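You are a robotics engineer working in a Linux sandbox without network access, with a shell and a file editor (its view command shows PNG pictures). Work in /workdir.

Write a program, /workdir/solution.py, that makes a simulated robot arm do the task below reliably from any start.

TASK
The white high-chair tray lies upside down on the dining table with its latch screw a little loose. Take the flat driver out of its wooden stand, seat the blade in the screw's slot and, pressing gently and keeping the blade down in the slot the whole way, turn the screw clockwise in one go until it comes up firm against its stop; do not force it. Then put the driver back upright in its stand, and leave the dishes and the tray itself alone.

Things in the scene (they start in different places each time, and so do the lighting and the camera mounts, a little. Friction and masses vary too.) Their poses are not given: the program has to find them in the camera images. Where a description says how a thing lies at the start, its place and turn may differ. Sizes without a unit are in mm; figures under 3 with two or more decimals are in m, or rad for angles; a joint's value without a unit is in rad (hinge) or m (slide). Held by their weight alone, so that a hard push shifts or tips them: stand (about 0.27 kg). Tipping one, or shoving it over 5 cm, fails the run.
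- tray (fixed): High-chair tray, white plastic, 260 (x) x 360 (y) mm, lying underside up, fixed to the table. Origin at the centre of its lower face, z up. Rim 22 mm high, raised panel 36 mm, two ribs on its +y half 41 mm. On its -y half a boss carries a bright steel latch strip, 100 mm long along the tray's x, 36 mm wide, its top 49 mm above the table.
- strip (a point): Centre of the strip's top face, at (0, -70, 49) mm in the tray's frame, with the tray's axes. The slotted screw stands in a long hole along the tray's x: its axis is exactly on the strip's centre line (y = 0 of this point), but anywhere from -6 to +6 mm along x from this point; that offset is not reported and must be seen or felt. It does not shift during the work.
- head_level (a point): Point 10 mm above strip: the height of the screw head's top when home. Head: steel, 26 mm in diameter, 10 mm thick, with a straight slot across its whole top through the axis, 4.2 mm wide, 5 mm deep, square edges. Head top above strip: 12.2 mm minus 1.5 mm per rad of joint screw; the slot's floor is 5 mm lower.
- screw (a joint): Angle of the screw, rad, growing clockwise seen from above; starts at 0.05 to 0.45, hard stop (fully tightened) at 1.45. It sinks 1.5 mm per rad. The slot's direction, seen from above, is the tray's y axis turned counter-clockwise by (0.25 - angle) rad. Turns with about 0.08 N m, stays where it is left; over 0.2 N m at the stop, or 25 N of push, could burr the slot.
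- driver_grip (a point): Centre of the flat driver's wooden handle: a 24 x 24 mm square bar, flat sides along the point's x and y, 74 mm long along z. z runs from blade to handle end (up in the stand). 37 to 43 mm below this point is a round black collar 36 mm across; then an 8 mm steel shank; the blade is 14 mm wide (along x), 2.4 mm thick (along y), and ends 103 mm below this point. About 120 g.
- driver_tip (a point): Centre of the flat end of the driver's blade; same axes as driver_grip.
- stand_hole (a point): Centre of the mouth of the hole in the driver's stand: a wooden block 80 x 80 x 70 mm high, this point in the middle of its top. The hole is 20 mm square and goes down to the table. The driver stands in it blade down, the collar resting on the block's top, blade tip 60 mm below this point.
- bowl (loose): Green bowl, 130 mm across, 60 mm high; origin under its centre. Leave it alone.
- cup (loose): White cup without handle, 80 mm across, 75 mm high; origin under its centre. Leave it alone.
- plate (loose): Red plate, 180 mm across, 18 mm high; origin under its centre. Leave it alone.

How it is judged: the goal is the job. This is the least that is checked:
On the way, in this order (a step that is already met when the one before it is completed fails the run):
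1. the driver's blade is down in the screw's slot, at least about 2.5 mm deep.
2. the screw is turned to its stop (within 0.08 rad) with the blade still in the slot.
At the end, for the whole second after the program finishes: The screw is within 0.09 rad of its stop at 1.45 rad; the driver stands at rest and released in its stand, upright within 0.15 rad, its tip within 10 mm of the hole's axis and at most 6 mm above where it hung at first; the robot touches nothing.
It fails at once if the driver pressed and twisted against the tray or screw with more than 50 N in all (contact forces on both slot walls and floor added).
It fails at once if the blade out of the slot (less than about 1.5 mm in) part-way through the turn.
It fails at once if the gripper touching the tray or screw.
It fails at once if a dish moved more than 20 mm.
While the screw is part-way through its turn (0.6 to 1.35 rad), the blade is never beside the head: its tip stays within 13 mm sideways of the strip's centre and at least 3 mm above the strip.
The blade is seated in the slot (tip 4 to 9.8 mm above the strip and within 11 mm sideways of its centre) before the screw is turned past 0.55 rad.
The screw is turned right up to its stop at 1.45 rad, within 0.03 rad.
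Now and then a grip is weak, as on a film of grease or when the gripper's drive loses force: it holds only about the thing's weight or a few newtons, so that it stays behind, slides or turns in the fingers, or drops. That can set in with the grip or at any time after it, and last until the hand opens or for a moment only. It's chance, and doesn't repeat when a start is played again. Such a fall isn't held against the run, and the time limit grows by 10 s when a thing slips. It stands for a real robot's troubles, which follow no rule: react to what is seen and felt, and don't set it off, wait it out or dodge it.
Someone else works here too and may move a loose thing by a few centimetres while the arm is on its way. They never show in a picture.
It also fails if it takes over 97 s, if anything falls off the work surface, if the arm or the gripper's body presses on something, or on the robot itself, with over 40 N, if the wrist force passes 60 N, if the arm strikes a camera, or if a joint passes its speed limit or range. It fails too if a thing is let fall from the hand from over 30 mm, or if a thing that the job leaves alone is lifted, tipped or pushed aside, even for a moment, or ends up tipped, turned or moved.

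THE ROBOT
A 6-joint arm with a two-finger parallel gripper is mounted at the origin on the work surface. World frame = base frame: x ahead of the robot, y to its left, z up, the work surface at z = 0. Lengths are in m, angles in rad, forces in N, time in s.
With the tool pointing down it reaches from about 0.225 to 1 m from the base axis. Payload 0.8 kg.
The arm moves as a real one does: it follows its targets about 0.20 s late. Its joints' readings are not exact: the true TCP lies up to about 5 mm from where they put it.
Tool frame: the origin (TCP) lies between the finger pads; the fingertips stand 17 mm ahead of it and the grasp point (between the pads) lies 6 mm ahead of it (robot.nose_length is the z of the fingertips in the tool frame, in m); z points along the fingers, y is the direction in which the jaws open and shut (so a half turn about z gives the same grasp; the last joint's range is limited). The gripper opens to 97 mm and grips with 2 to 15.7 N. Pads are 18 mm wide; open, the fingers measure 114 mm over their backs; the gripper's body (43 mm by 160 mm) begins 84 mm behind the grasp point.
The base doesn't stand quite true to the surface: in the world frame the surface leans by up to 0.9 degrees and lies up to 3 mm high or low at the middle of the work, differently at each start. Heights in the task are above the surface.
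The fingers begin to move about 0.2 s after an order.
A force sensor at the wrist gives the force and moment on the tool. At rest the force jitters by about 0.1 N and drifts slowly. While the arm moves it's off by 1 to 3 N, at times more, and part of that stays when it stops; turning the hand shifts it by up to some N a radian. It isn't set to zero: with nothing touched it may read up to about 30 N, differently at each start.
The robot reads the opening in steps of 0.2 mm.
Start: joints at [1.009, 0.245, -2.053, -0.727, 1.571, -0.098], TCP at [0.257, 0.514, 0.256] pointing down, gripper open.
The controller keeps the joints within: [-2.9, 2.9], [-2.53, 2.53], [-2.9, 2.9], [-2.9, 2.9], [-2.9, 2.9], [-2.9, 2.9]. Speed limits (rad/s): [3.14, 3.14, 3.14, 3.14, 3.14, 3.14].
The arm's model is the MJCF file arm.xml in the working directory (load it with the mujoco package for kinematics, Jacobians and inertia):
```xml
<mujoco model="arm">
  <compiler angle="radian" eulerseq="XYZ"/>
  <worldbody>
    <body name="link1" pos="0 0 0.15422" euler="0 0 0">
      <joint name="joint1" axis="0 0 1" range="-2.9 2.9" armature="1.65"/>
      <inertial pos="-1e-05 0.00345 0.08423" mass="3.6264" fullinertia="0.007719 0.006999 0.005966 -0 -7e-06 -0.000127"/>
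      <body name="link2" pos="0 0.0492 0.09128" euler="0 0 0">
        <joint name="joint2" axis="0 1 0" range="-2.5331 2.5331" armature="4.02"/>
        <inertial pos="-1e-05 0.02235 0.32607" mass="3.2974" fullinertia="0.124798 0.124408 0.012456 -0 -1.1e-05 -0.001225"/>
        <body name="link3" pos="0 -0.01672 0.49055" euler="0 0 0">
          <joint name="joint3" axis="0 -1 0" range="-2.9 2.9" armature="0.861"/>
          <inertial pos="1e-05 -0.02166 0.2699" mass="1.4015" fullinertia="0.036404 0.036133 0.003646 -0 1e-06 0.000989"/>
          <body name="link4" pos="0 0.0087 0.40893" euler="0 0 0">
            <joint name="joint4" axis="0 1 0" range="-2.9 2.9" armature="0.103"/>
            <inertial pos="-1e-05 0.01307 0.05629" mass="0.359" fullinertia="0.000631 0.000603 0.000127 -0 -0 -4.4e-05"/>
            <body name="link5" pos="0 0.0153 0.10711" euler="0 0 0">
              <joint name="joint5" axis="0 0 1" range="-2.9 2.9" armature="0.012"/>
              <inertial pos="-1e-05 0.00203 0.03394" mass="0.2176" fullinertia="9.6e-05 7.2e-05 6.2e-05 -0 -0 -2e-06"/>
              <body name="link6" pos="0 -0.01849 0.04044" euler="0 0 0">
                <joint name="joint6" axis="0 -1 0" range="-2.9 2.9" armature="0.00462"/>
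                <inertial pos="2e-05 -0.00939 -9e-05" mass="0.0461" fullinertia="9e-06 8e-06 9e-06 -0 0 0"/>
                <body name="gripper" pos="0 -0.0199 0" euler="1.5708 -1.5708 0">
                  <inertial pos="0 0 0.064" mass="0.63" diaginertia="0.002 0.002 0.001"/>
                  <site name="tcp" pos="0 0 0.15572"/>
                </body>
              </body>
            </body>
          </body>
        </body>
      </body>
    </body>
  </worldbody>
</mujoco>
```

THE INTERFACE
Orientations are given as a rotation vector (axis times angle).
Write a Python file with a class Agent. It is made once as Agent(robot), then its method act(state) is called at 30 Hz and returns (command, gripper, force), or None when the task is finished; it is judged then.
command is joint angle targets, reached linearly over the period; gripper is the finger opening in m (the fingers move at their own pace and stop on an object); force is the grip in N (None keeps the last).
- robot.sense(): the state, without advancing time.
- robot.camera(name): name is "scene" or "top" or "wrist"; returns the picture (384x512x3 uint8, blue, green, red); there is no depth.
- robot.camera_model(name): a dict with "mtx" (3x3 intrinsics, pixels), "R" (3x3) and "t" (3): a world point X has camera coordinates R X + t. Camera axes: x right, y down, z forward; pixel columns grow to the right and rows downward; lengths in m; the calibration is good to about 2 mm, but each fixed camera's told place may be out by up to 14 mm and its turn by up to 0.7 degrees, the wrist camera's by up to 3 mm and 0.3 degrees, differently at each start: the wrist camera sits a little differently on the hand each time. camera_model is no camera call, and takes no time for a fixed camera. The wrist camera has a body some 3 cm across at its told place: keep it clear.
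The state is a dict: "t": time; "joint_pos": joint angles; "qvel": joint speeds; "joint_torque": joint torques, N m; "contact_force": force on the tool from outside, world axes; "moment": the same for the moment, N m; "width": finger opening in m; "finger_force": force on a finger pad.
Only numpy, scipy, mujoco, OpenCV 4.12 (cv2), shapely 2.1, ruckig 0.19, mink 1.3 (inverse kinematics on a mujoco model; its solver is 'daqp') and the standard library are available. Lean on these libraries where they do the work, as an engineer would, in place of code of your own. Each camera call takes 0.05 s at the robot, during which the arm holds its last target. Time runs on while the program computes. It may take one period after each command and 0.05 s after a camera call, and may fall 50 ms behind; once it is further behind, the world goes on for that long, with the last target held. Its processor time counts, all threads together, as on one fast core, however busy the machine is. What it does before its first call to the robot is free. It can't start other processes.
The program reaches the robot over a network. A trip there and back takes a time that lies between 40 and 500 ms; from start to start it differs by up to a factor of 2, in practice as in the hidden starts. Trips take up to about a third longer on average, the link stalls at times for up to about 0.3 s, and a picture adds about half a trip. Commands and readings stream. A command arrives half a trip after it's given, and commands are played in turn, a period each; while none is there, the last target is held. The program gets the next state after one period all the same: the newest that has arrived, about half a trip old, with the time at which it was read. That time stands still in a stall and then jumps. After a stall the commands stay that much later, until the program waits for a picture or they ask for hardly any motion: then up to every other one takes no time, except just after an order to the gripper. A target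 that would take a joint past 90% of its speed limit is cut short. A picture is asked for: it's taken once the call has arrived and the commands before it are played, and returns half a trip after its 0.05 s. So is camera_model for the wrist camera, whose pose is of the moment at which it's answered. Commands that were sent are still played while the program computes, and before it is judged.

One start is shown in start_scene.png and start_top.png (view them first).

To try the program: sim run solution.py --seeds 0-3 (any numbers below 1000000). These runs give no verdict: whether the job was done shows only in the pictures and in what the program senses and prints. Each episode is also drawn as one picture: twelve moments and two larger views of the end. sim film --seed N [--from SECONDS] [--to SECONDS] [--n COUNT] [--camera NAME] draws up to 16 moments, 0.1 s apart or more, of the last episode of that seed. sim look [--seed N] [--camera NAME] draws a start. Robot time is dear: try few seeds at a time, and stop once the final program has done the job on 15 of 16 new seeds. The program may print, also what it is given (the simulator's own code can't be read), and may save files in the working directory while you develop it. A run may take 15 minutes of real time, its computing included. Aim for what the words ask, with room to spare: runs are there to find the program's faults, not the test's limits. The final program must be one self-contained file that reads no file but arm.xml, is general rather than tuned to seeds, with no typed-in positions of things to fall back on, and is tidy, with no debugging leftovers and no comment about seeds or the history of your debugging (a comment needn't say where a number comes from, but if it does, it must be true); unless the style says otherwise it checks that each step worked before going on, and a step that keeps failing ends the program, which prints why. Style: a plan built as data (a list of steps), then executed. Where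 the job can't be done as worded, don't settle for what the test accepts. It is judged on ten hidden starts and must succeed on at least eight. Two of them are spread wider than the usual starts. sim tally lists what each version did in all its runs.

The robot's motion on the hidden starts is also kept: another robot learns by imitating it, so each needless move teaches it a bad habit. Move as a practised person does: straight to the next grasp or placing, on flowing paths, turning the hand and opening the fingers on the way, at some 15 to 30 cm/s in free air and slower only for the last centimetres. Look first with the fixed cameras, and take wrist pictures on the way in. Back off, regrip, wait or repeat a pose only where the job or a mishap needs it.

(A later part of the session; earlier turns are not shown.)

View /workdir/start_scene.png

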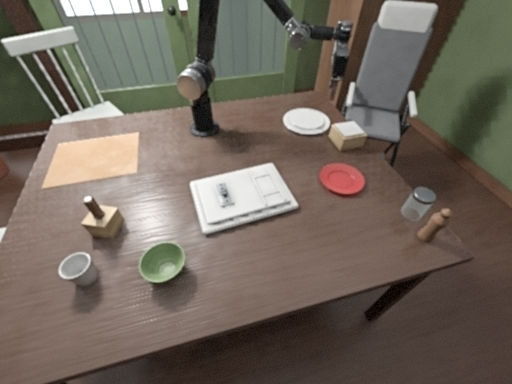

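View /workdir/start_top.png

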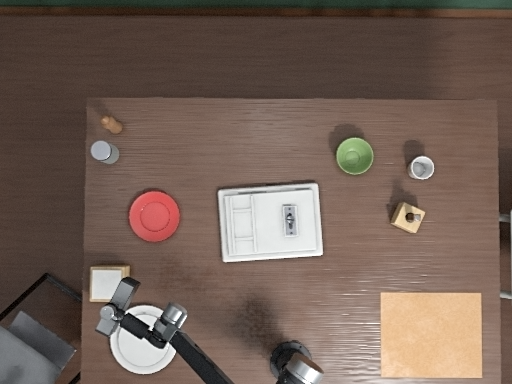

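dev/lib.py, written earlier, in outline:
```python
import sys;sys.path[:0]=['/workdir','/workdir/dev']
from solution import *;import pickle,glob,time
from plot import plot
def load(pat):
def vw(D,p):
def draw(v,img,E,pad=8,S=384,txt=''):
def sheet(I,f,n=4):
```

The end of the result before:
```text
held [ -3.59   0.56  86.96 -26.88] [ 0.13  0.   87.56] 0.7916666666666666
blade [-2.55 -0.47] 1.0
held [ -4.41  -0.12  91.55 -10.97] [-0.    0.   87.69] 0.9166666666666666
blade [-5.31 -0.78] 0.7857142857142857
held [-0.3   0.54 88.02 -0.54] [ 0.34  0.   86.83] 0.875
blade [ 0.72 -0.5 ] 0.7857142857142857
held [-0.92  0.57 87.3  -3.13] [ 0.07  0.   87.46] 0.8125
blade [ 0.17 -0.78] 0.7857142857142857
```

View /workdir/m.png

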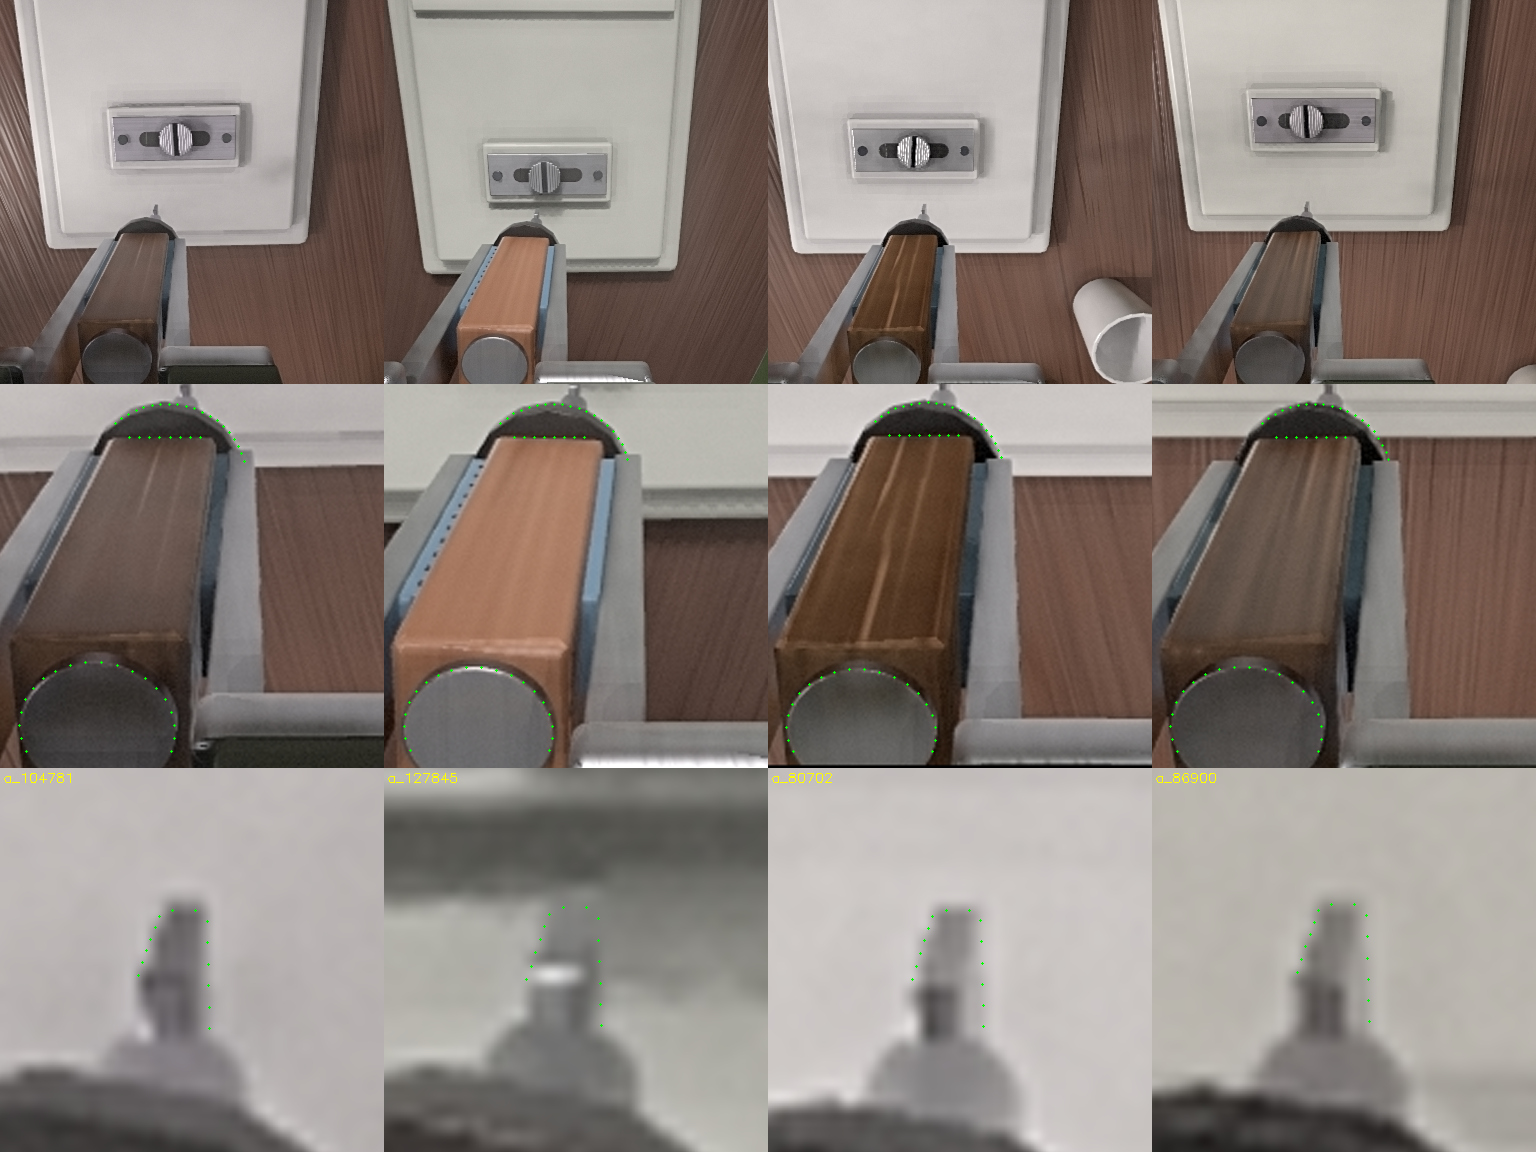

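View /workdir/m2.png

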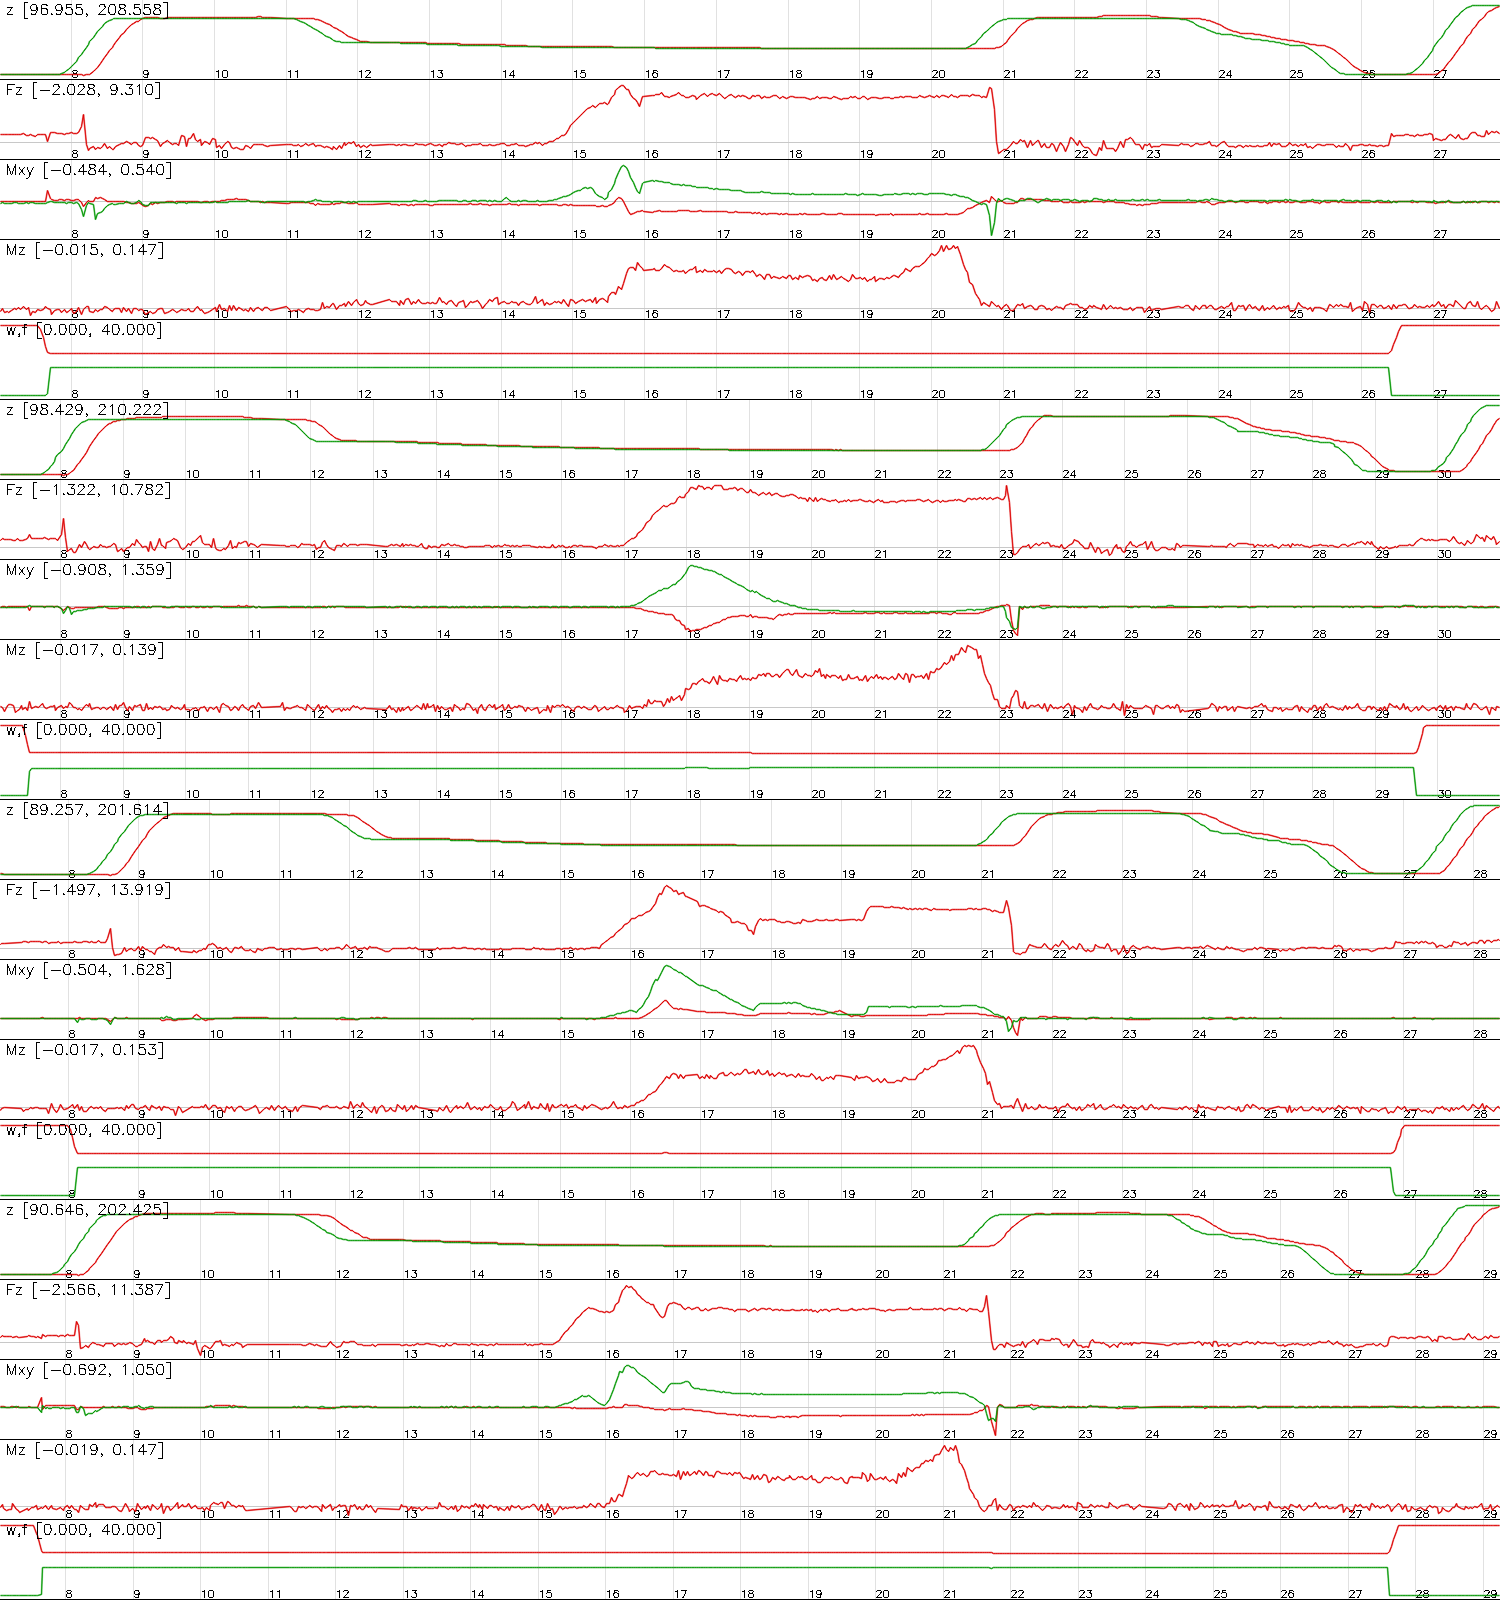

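```bash
cd /workdir; cat > dev/b2.py <<'E'
from lib import *
I=[];J=[];T=[];O=[]
for n,D in load(sys.argv[1]):
    p=[p for p in D['pics'] if p['name']=='seat_blade'][0];v,tool=vw(D,p)
    s=find_strip(v,Pose(*p['strip']));p0=[p for p in D['pics'] if p['name']=='locate_slot'][-1];v0,_=vw(D,p0);sc=find_slot(v0,Pose(*p['strip']))
    E=(s@slot_pose(*sc)).place(np.vstack([line([-.013,y,0],[.013,y,0],10) for y in(-.0021,.0021)]))
    I.append(draw(v,p['img'],np.vstack([E,(tool@Pose(*p['held'])).place(held_edges(False)[1])]),txt=n))
    for nm,LL in(('locate_driver',J),('grasp_driver',T)):
        p=[p for p in D['pics'] if p['name']==nm][0];v,tool=vw(D,p);st=find_stand(v,p['stand'][0]);d=find_standing_driver(v,st)
        LL.append(draw(v,p['img'],d.place(box(.012,.012,.066,.14,v.in_frame(d).camera.p,10))))
    L=[l for l in D['log'] if l[2]=='carry_to_screw'][:35];P=np.array([(K.forward(l[0]['joint_pos'])@upright([0,0,.087],0)).p for l in L]);print((P-P[0])[8::2].T*1e3)
    L=[l for l in D['log'] if l[2] in('insert_driver','release_driver')];P=np.array([(K.forward(l[0]['joint_pos'])@upright([0,0,.087],0)).p for l in L]);print((P-P[P[:,2].argmin()])[20:95:4].T*1e3)
sheet(I+J+T,'m.png')
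E
python dev/b2.py a_
```

View /workdir/m.png

```text
[[ 0.01 -0.   -0.02 -1.54 -3.32 -4.48 -5.33 -5.07 -4.75 -4.6  -4.37 -4.22 -3.72 -2.63]
 [ 0.01  0.   -0.    0.85  1.75  2.5   2.9   2.72  2.53  2.45  2.31  2.23  2.31  3.64]
 [-0.    0.01  0.    0.01  1.5   9.34 18.34 27.45 39.32 47.18 59.8  66.7  75.6  82.39]]
[[-9.57 -8.5  -4.36 -0.5   1.53  2.68  3.77  4.47  2.99  2.33  2.02  1.75  1.62  2.06  2.13  1.73  1.36  1.06  1.43]
 [-8.43 -9.01 -6.7  -3.15 -1.91 -1.69 -2.04 -2.36 -1.56 -1.2  -1.02 -0.86 -0.81 -1.05 -1.08 -0.83 -0.64 -0.53 -0.7 ]
 [88.53 85.28 78.23 70.72 66.69 65.4  63.87 60.89 57.58 55.22 52.41 49.32 47.52 45.56 37.14 25.29 12.38  3.46  0.79]]
[[ 0.01  0.   -0.02 -0.24 -2.38 -3.47 -4.53 -5.04 -4.74 -4.54 -4.38 -4.17 -3.97 -3.79]
 [ 0.   -0.01  0.    0.19  1.93  2.87  3.73  4.14  3.92  3.72  3.59  3.42  3.25  3.08]
 [ 0.01  0.01 -0.01 -0.05  0.56  5.02 11.21 20.03 31.29 41.64 50.65 61.62 70.03 76.59]]
[[-11.46 -10.46  -5.52  -1.95   0.49   2.15   2.94   3.78   4.1    2.71   2.18   2.02   1.89   1.68   1.65   2.03   2.18   1.77   1.45]
 [ -4.1   -4.97  -4.62  -2.92  -2.18  -2.23  -2.51  -3.08  -3.37  -2.21  -1.77  -1.65  -1.55  -1.36  -1.34  -1.66  -1.76  -1.43  -1.18]
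 [ 87.47  84.72  77.92  72.23  69.4   66.45  65.4   64.18  61.76  58.46  56.62  54.89  52.68  49.68  47.73  45.65  38.6   25.43  12.53]]
[[ 0.02  0.02 -0.04 -1.26 -3.11 -3.87 -4.75 -4.54 -4.09 -3.83 -3.72 -3.53 -3.28 -2.69]
 [ 0.   -0.02 -0.01  0.88  2.09  2.6   3.23  3.08  2.77  2.61  2.53  2.43  2.22  1.83]
 [ 0.01  0.02 -0.    0.01  2.57  9.27 18.3  28.97 39.85 50.53 60.9  70.7  79.36 86.56]]
[[ -9.32  -9.46  -8.31  -3.86   0.39   2.58   1.92   1.82   1.85   1.84   1.29   1.46   1.55   1.44   1.25   1.75   1.78   1.39   1.05]
 [-10.75 -10.7  -11.49  -9.4   -6.    -3.59  -1.73  -1.35  -1.31  -1.28  -0.91  -0.99  -1.06  -0.99  -0.88  -1.21  -1.23  -0.95  -0.75]
 [ 96.77  95.97  92.25  84.17  77.32  71.43  66.32  64.76  62.55  62.33  56.22  55.12  53.62  50.38  47.53  44.55  35.67  22.77  10.23]]
[[ 0.01  0.01 -0.01 -0.1  -1.87 -3.14 -4.11 -5.19 -5.23 -5.06 -4.9  -4.76 -4.51 -4.29]
 [-0.02 -0.03 -0.03  0.06  1.47  2.58  3.32  4.16  4.19  4.04  3.93  3.79  3.6   3.57]
 [ 0.    0.01  0.01 -0.03  0.13  3.6  10.42 20.01 27.32 38.83 49.25 59.55 69.28 77.64]]
[[-11.5  -10.63  -7.75  -3.55  -0.47   1.18   2.02   3.04   3.32   1.97   1.51   1.34   1.11   0.93   1.01   1.45   1.38   0.96   0.6 ]
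 [ -0.31  -1.02  -2.81  -2.5   -1.89  -1.89  -1.99  -2.47  -2.69  -1.59  -1.2   -1.1   -0.91  -0.75  -0.81  -1.17  -1.12  -0.79  -0.49]
 [ 95.42  92.42  85.4   76.28  69.05  66.03  65.52  64.42  61.27  58.07  56.52  54.5   51.46  48.75  47.38  44.29  34.98  21.98   8.98]]
```

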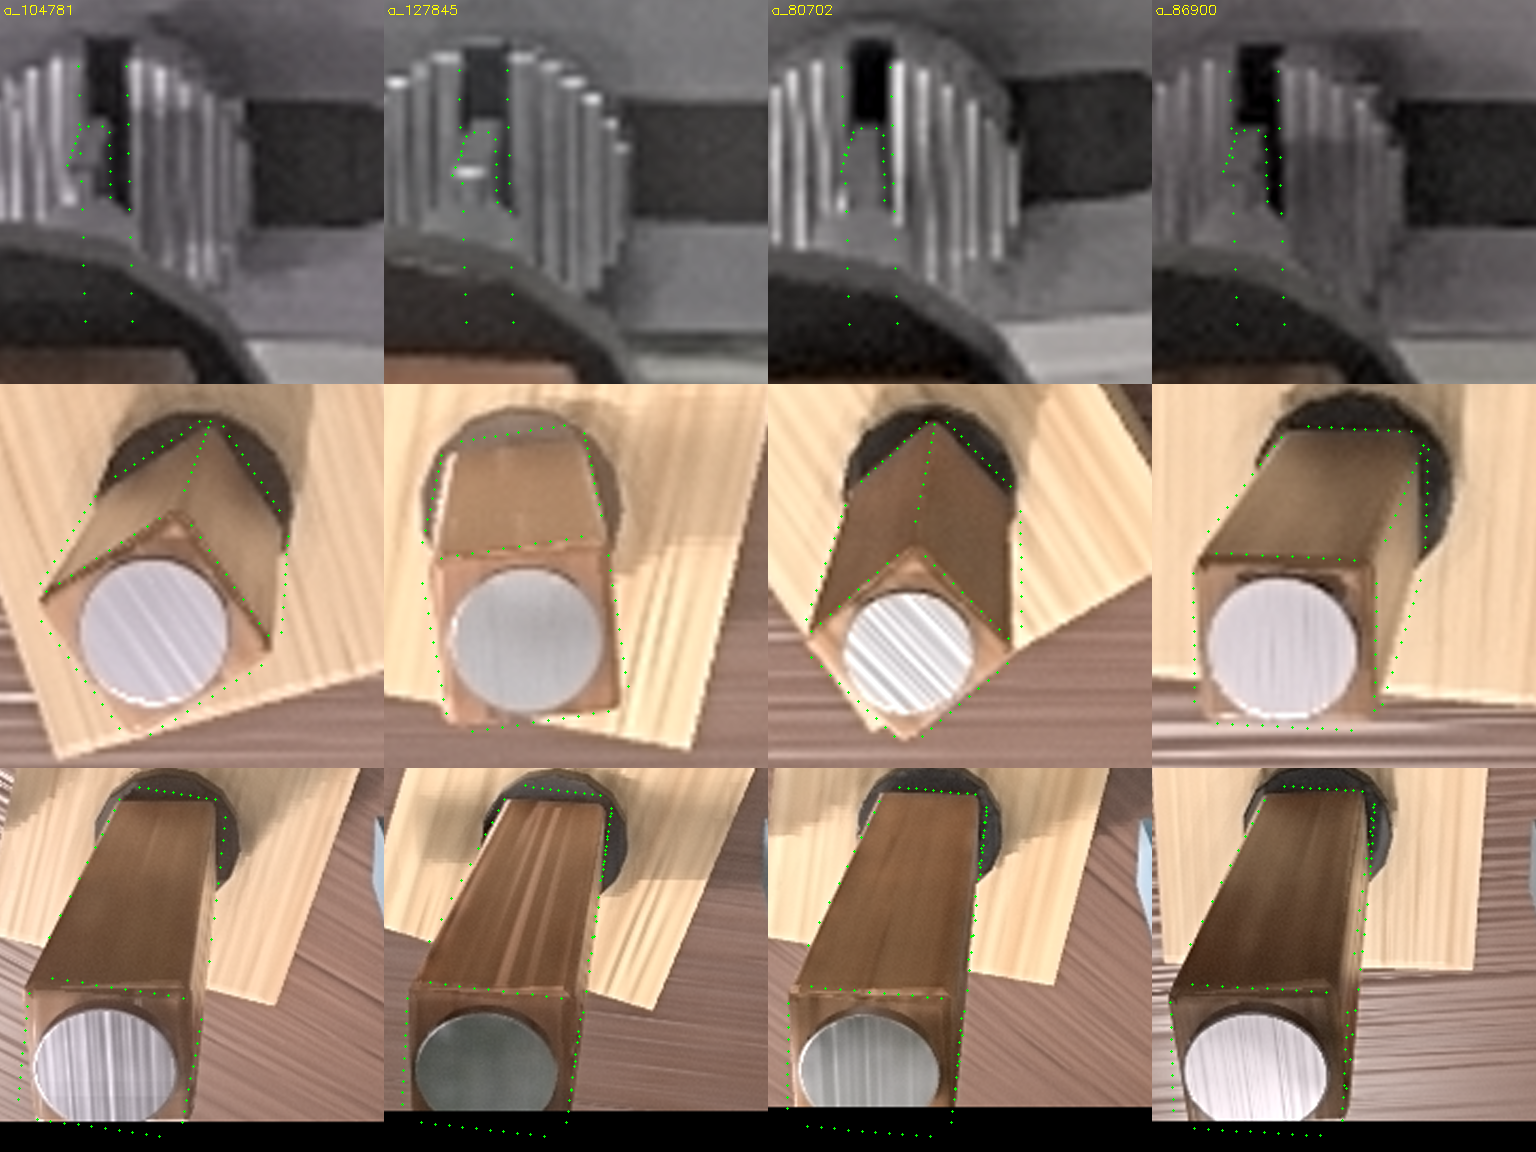

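```bash
cd /workdir; cat > dev/b3.py <<'E'
from lib import *
O=[]
for n,D in list(load('a_'))[:2]:
    L=[l for l in D['log']];t=np.array([l[0]['t'] for l in L]);q=np.array([l[0]['joint_pos'] for l in L]);c=np.array([l[1] for l in L]);T=np.array([l[0]['joint_torque'] for l in L]);V=np.array([l[0]['qvel'] for l in L])
    G=[]
    for qq in q:
        K.data.qpos[:]=qq;K.data.qvel[:]=0;mujoco.mj_forward(K.model,K.data);G.append(K.data.qfrc_bias.copy())
    T=T-np.array(G)
    # command clock: one period per command, re-synced after pictures
    tc=t.copy()
    brk=[0]+[i for i in range(1,len(t)) if t[i]-t[i-1]>.2]+[len(t)]
    for a,b in zip(brk,brk[1:]): tc[a:b]=np.arange(b-a)/30+np.percentile(t[a:b]-np.arange(b-a)/30,80)
    tt=np.arange(0,t[-1],.005);cc=np.array([np.interp(tt,tc,c[:,j]) for j in range(6)]).T
    from scipy.signal import lfilter
    def ref(x,j):
        a=np.exp(-.005/max(x[1],1e-3));y=cc[:,j]-cc[0,j]
        for _ in range(2): y=lfilter([1-a],[1,-a],y)
        return np.interp(t-x[0],tt,y+cc[0,j])
    x=least_squares(lambda x:ref(x,5)-q[:,5],[.2,.05],loss='soft_l1',f_scale=.002).x;print(x*1e3)
    k=t>4
    O.append(plot(t[k],[s for j in(1,2,3) for s in((f'v{j+1}',V[k,j]),(f'e{j+1}',np.clip((ref(x,j)-q[:,j])[k]*1e3,-15,15)),(f'T{j+1}',T[k,j]))],H=95))
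cv2.imwrite('m2.png',np.vstack(O))
E
python dev/b3.py
```

View /workdir/m2.png

```text
[185.22  82.08]
[233.3   81.54]
```

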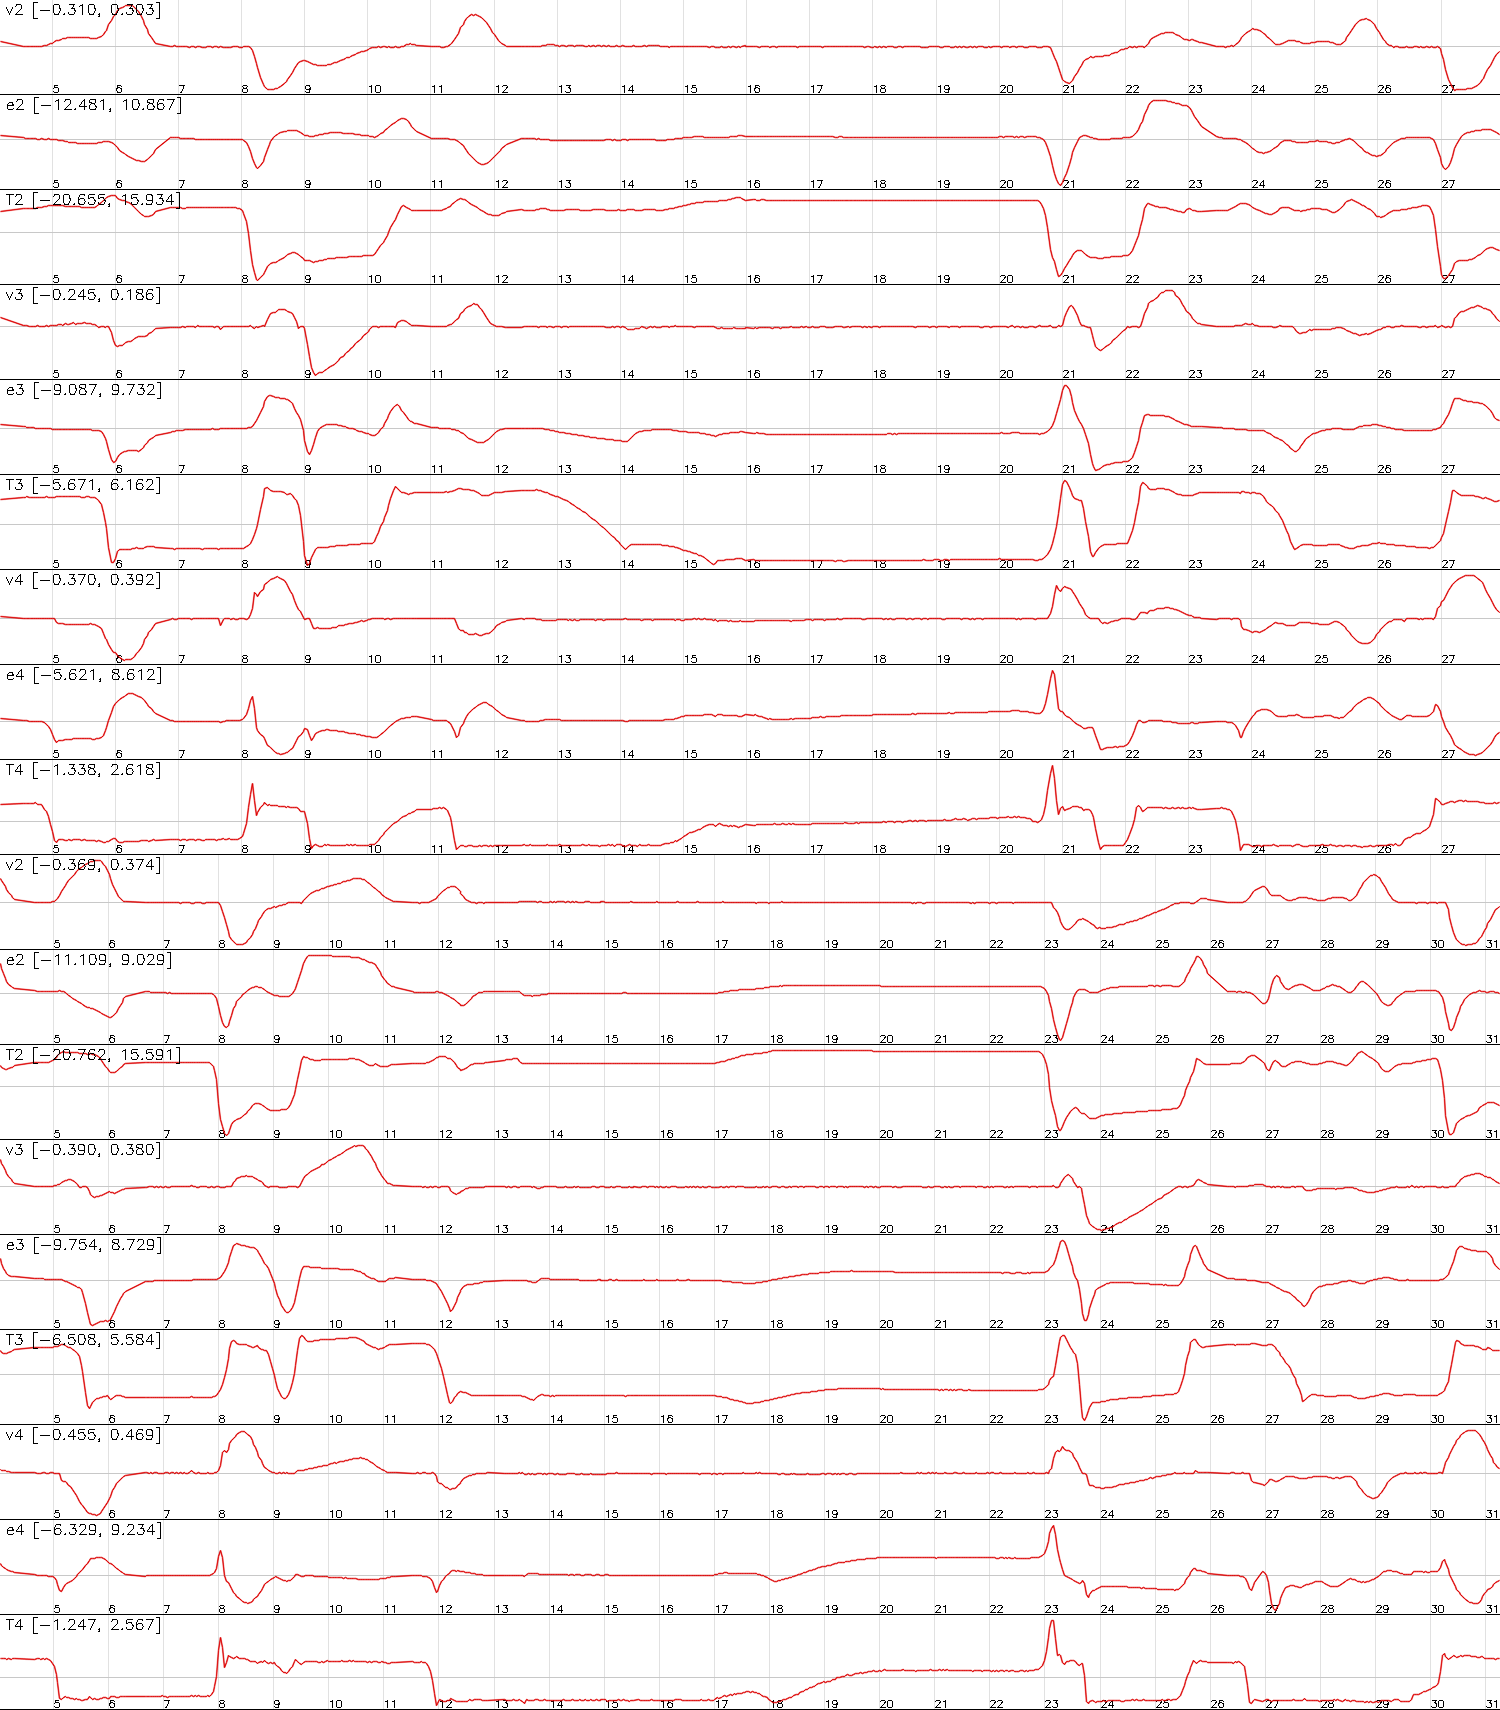

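```bash
cd /workdir; cat > dev/b4.py <<'E'
from lib import *
I=[]
for n,D in load('a_'):
    for nm in('locate_driver','grasp_driver','release_driver'):
        p=[p for p in D['pics'] if p['name']==nm][0];v,tool=vw(D,p);st=find_stand(v,p['stand'][0]);d=find_standing_driver(v,st)
        if nm!='locate_driver': d=upright(d.p,tool.yaw)
        eye=v.in_frame(d).camera.p;a0=np.arctan2(eye[1],eye[0])
        def m(x):
            return upright([x[0],x[1],d.p[2]],x[2]).place(np.vstack([arc([0,0,x[3]],x[4],30),arc([0,0,.06],.0178,24,a0-1.5,a0+1.5),box(x[5],x[5],.066,x[6],eye,8)]))
        g=[*d.p[:2],d.yaw,.142,.01,.0115,.14]
        x,q=v.fit(m,g,[.002,.002,.05,.002,.001,.001,.002],[3,2,1.5,1.5]);print(n,nm,tool.R[:2,:2].T@(x-g)[:2]*1e3,(x[2]-g[2]).round(3),x[3:]*1e3,round(q,2))
        I.append(draw(v,p['img'],m(x)))
sheet(I,'m.png',3)
E
python dev/b4.py
```

View /workdir/m.png

```text
a_104781 locate_driver [-1.83 -0.57] -0.016 [136.53  10.07  11.57 134.19] 0.85
a_104781 grasp_driver [-1.68 -0.56] -0.019 [139.89  10.03  11.56 137.26] 0.77
a_104781 release_driver [-1.93 -0.75] -0.03 [137.07  10.3   12.1  132.61] 0.87
a_127845 locate_driver [-2.47 -0.05] -0.05 [134.96  10.03  12.01 132.53] 0.93
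a_127845 grasp_driver [-1.05 -0.33] -0.071 [140.92  10.02  11.51 138.49] 0.73
a_127845 release_driver [-2.38 -0.66] -0.029 [135.93   9.95  11.93 132.34] 0.84
a_80702 locate_driver [-1.06 -0.68] -0.006 [139.95   9.91  11.48 138.22] 0.84
a_80702 grasp_driver [-0.02 -0.3 ] -0.044 [141.76   9.82  11.31 139.62] 0.83
a_80702 release_driver [-0.34 -0.33] -0.009 [141.71   9.93  11.7  138.38] 0.8
a_86900 locate_driver [-0.44 -0.79] 0.017 [141.09  10.11  11.58 136.45] 0.83
a_86900 grasp_driver [-0.2  -0.07] 0.04 [142.04   9.66  11.38 139.3 ] 0.77
a_86900 release_driver [-0.26 -0.08] -0.041 [141.83   9.9   11.52 141.51] 0.77
```

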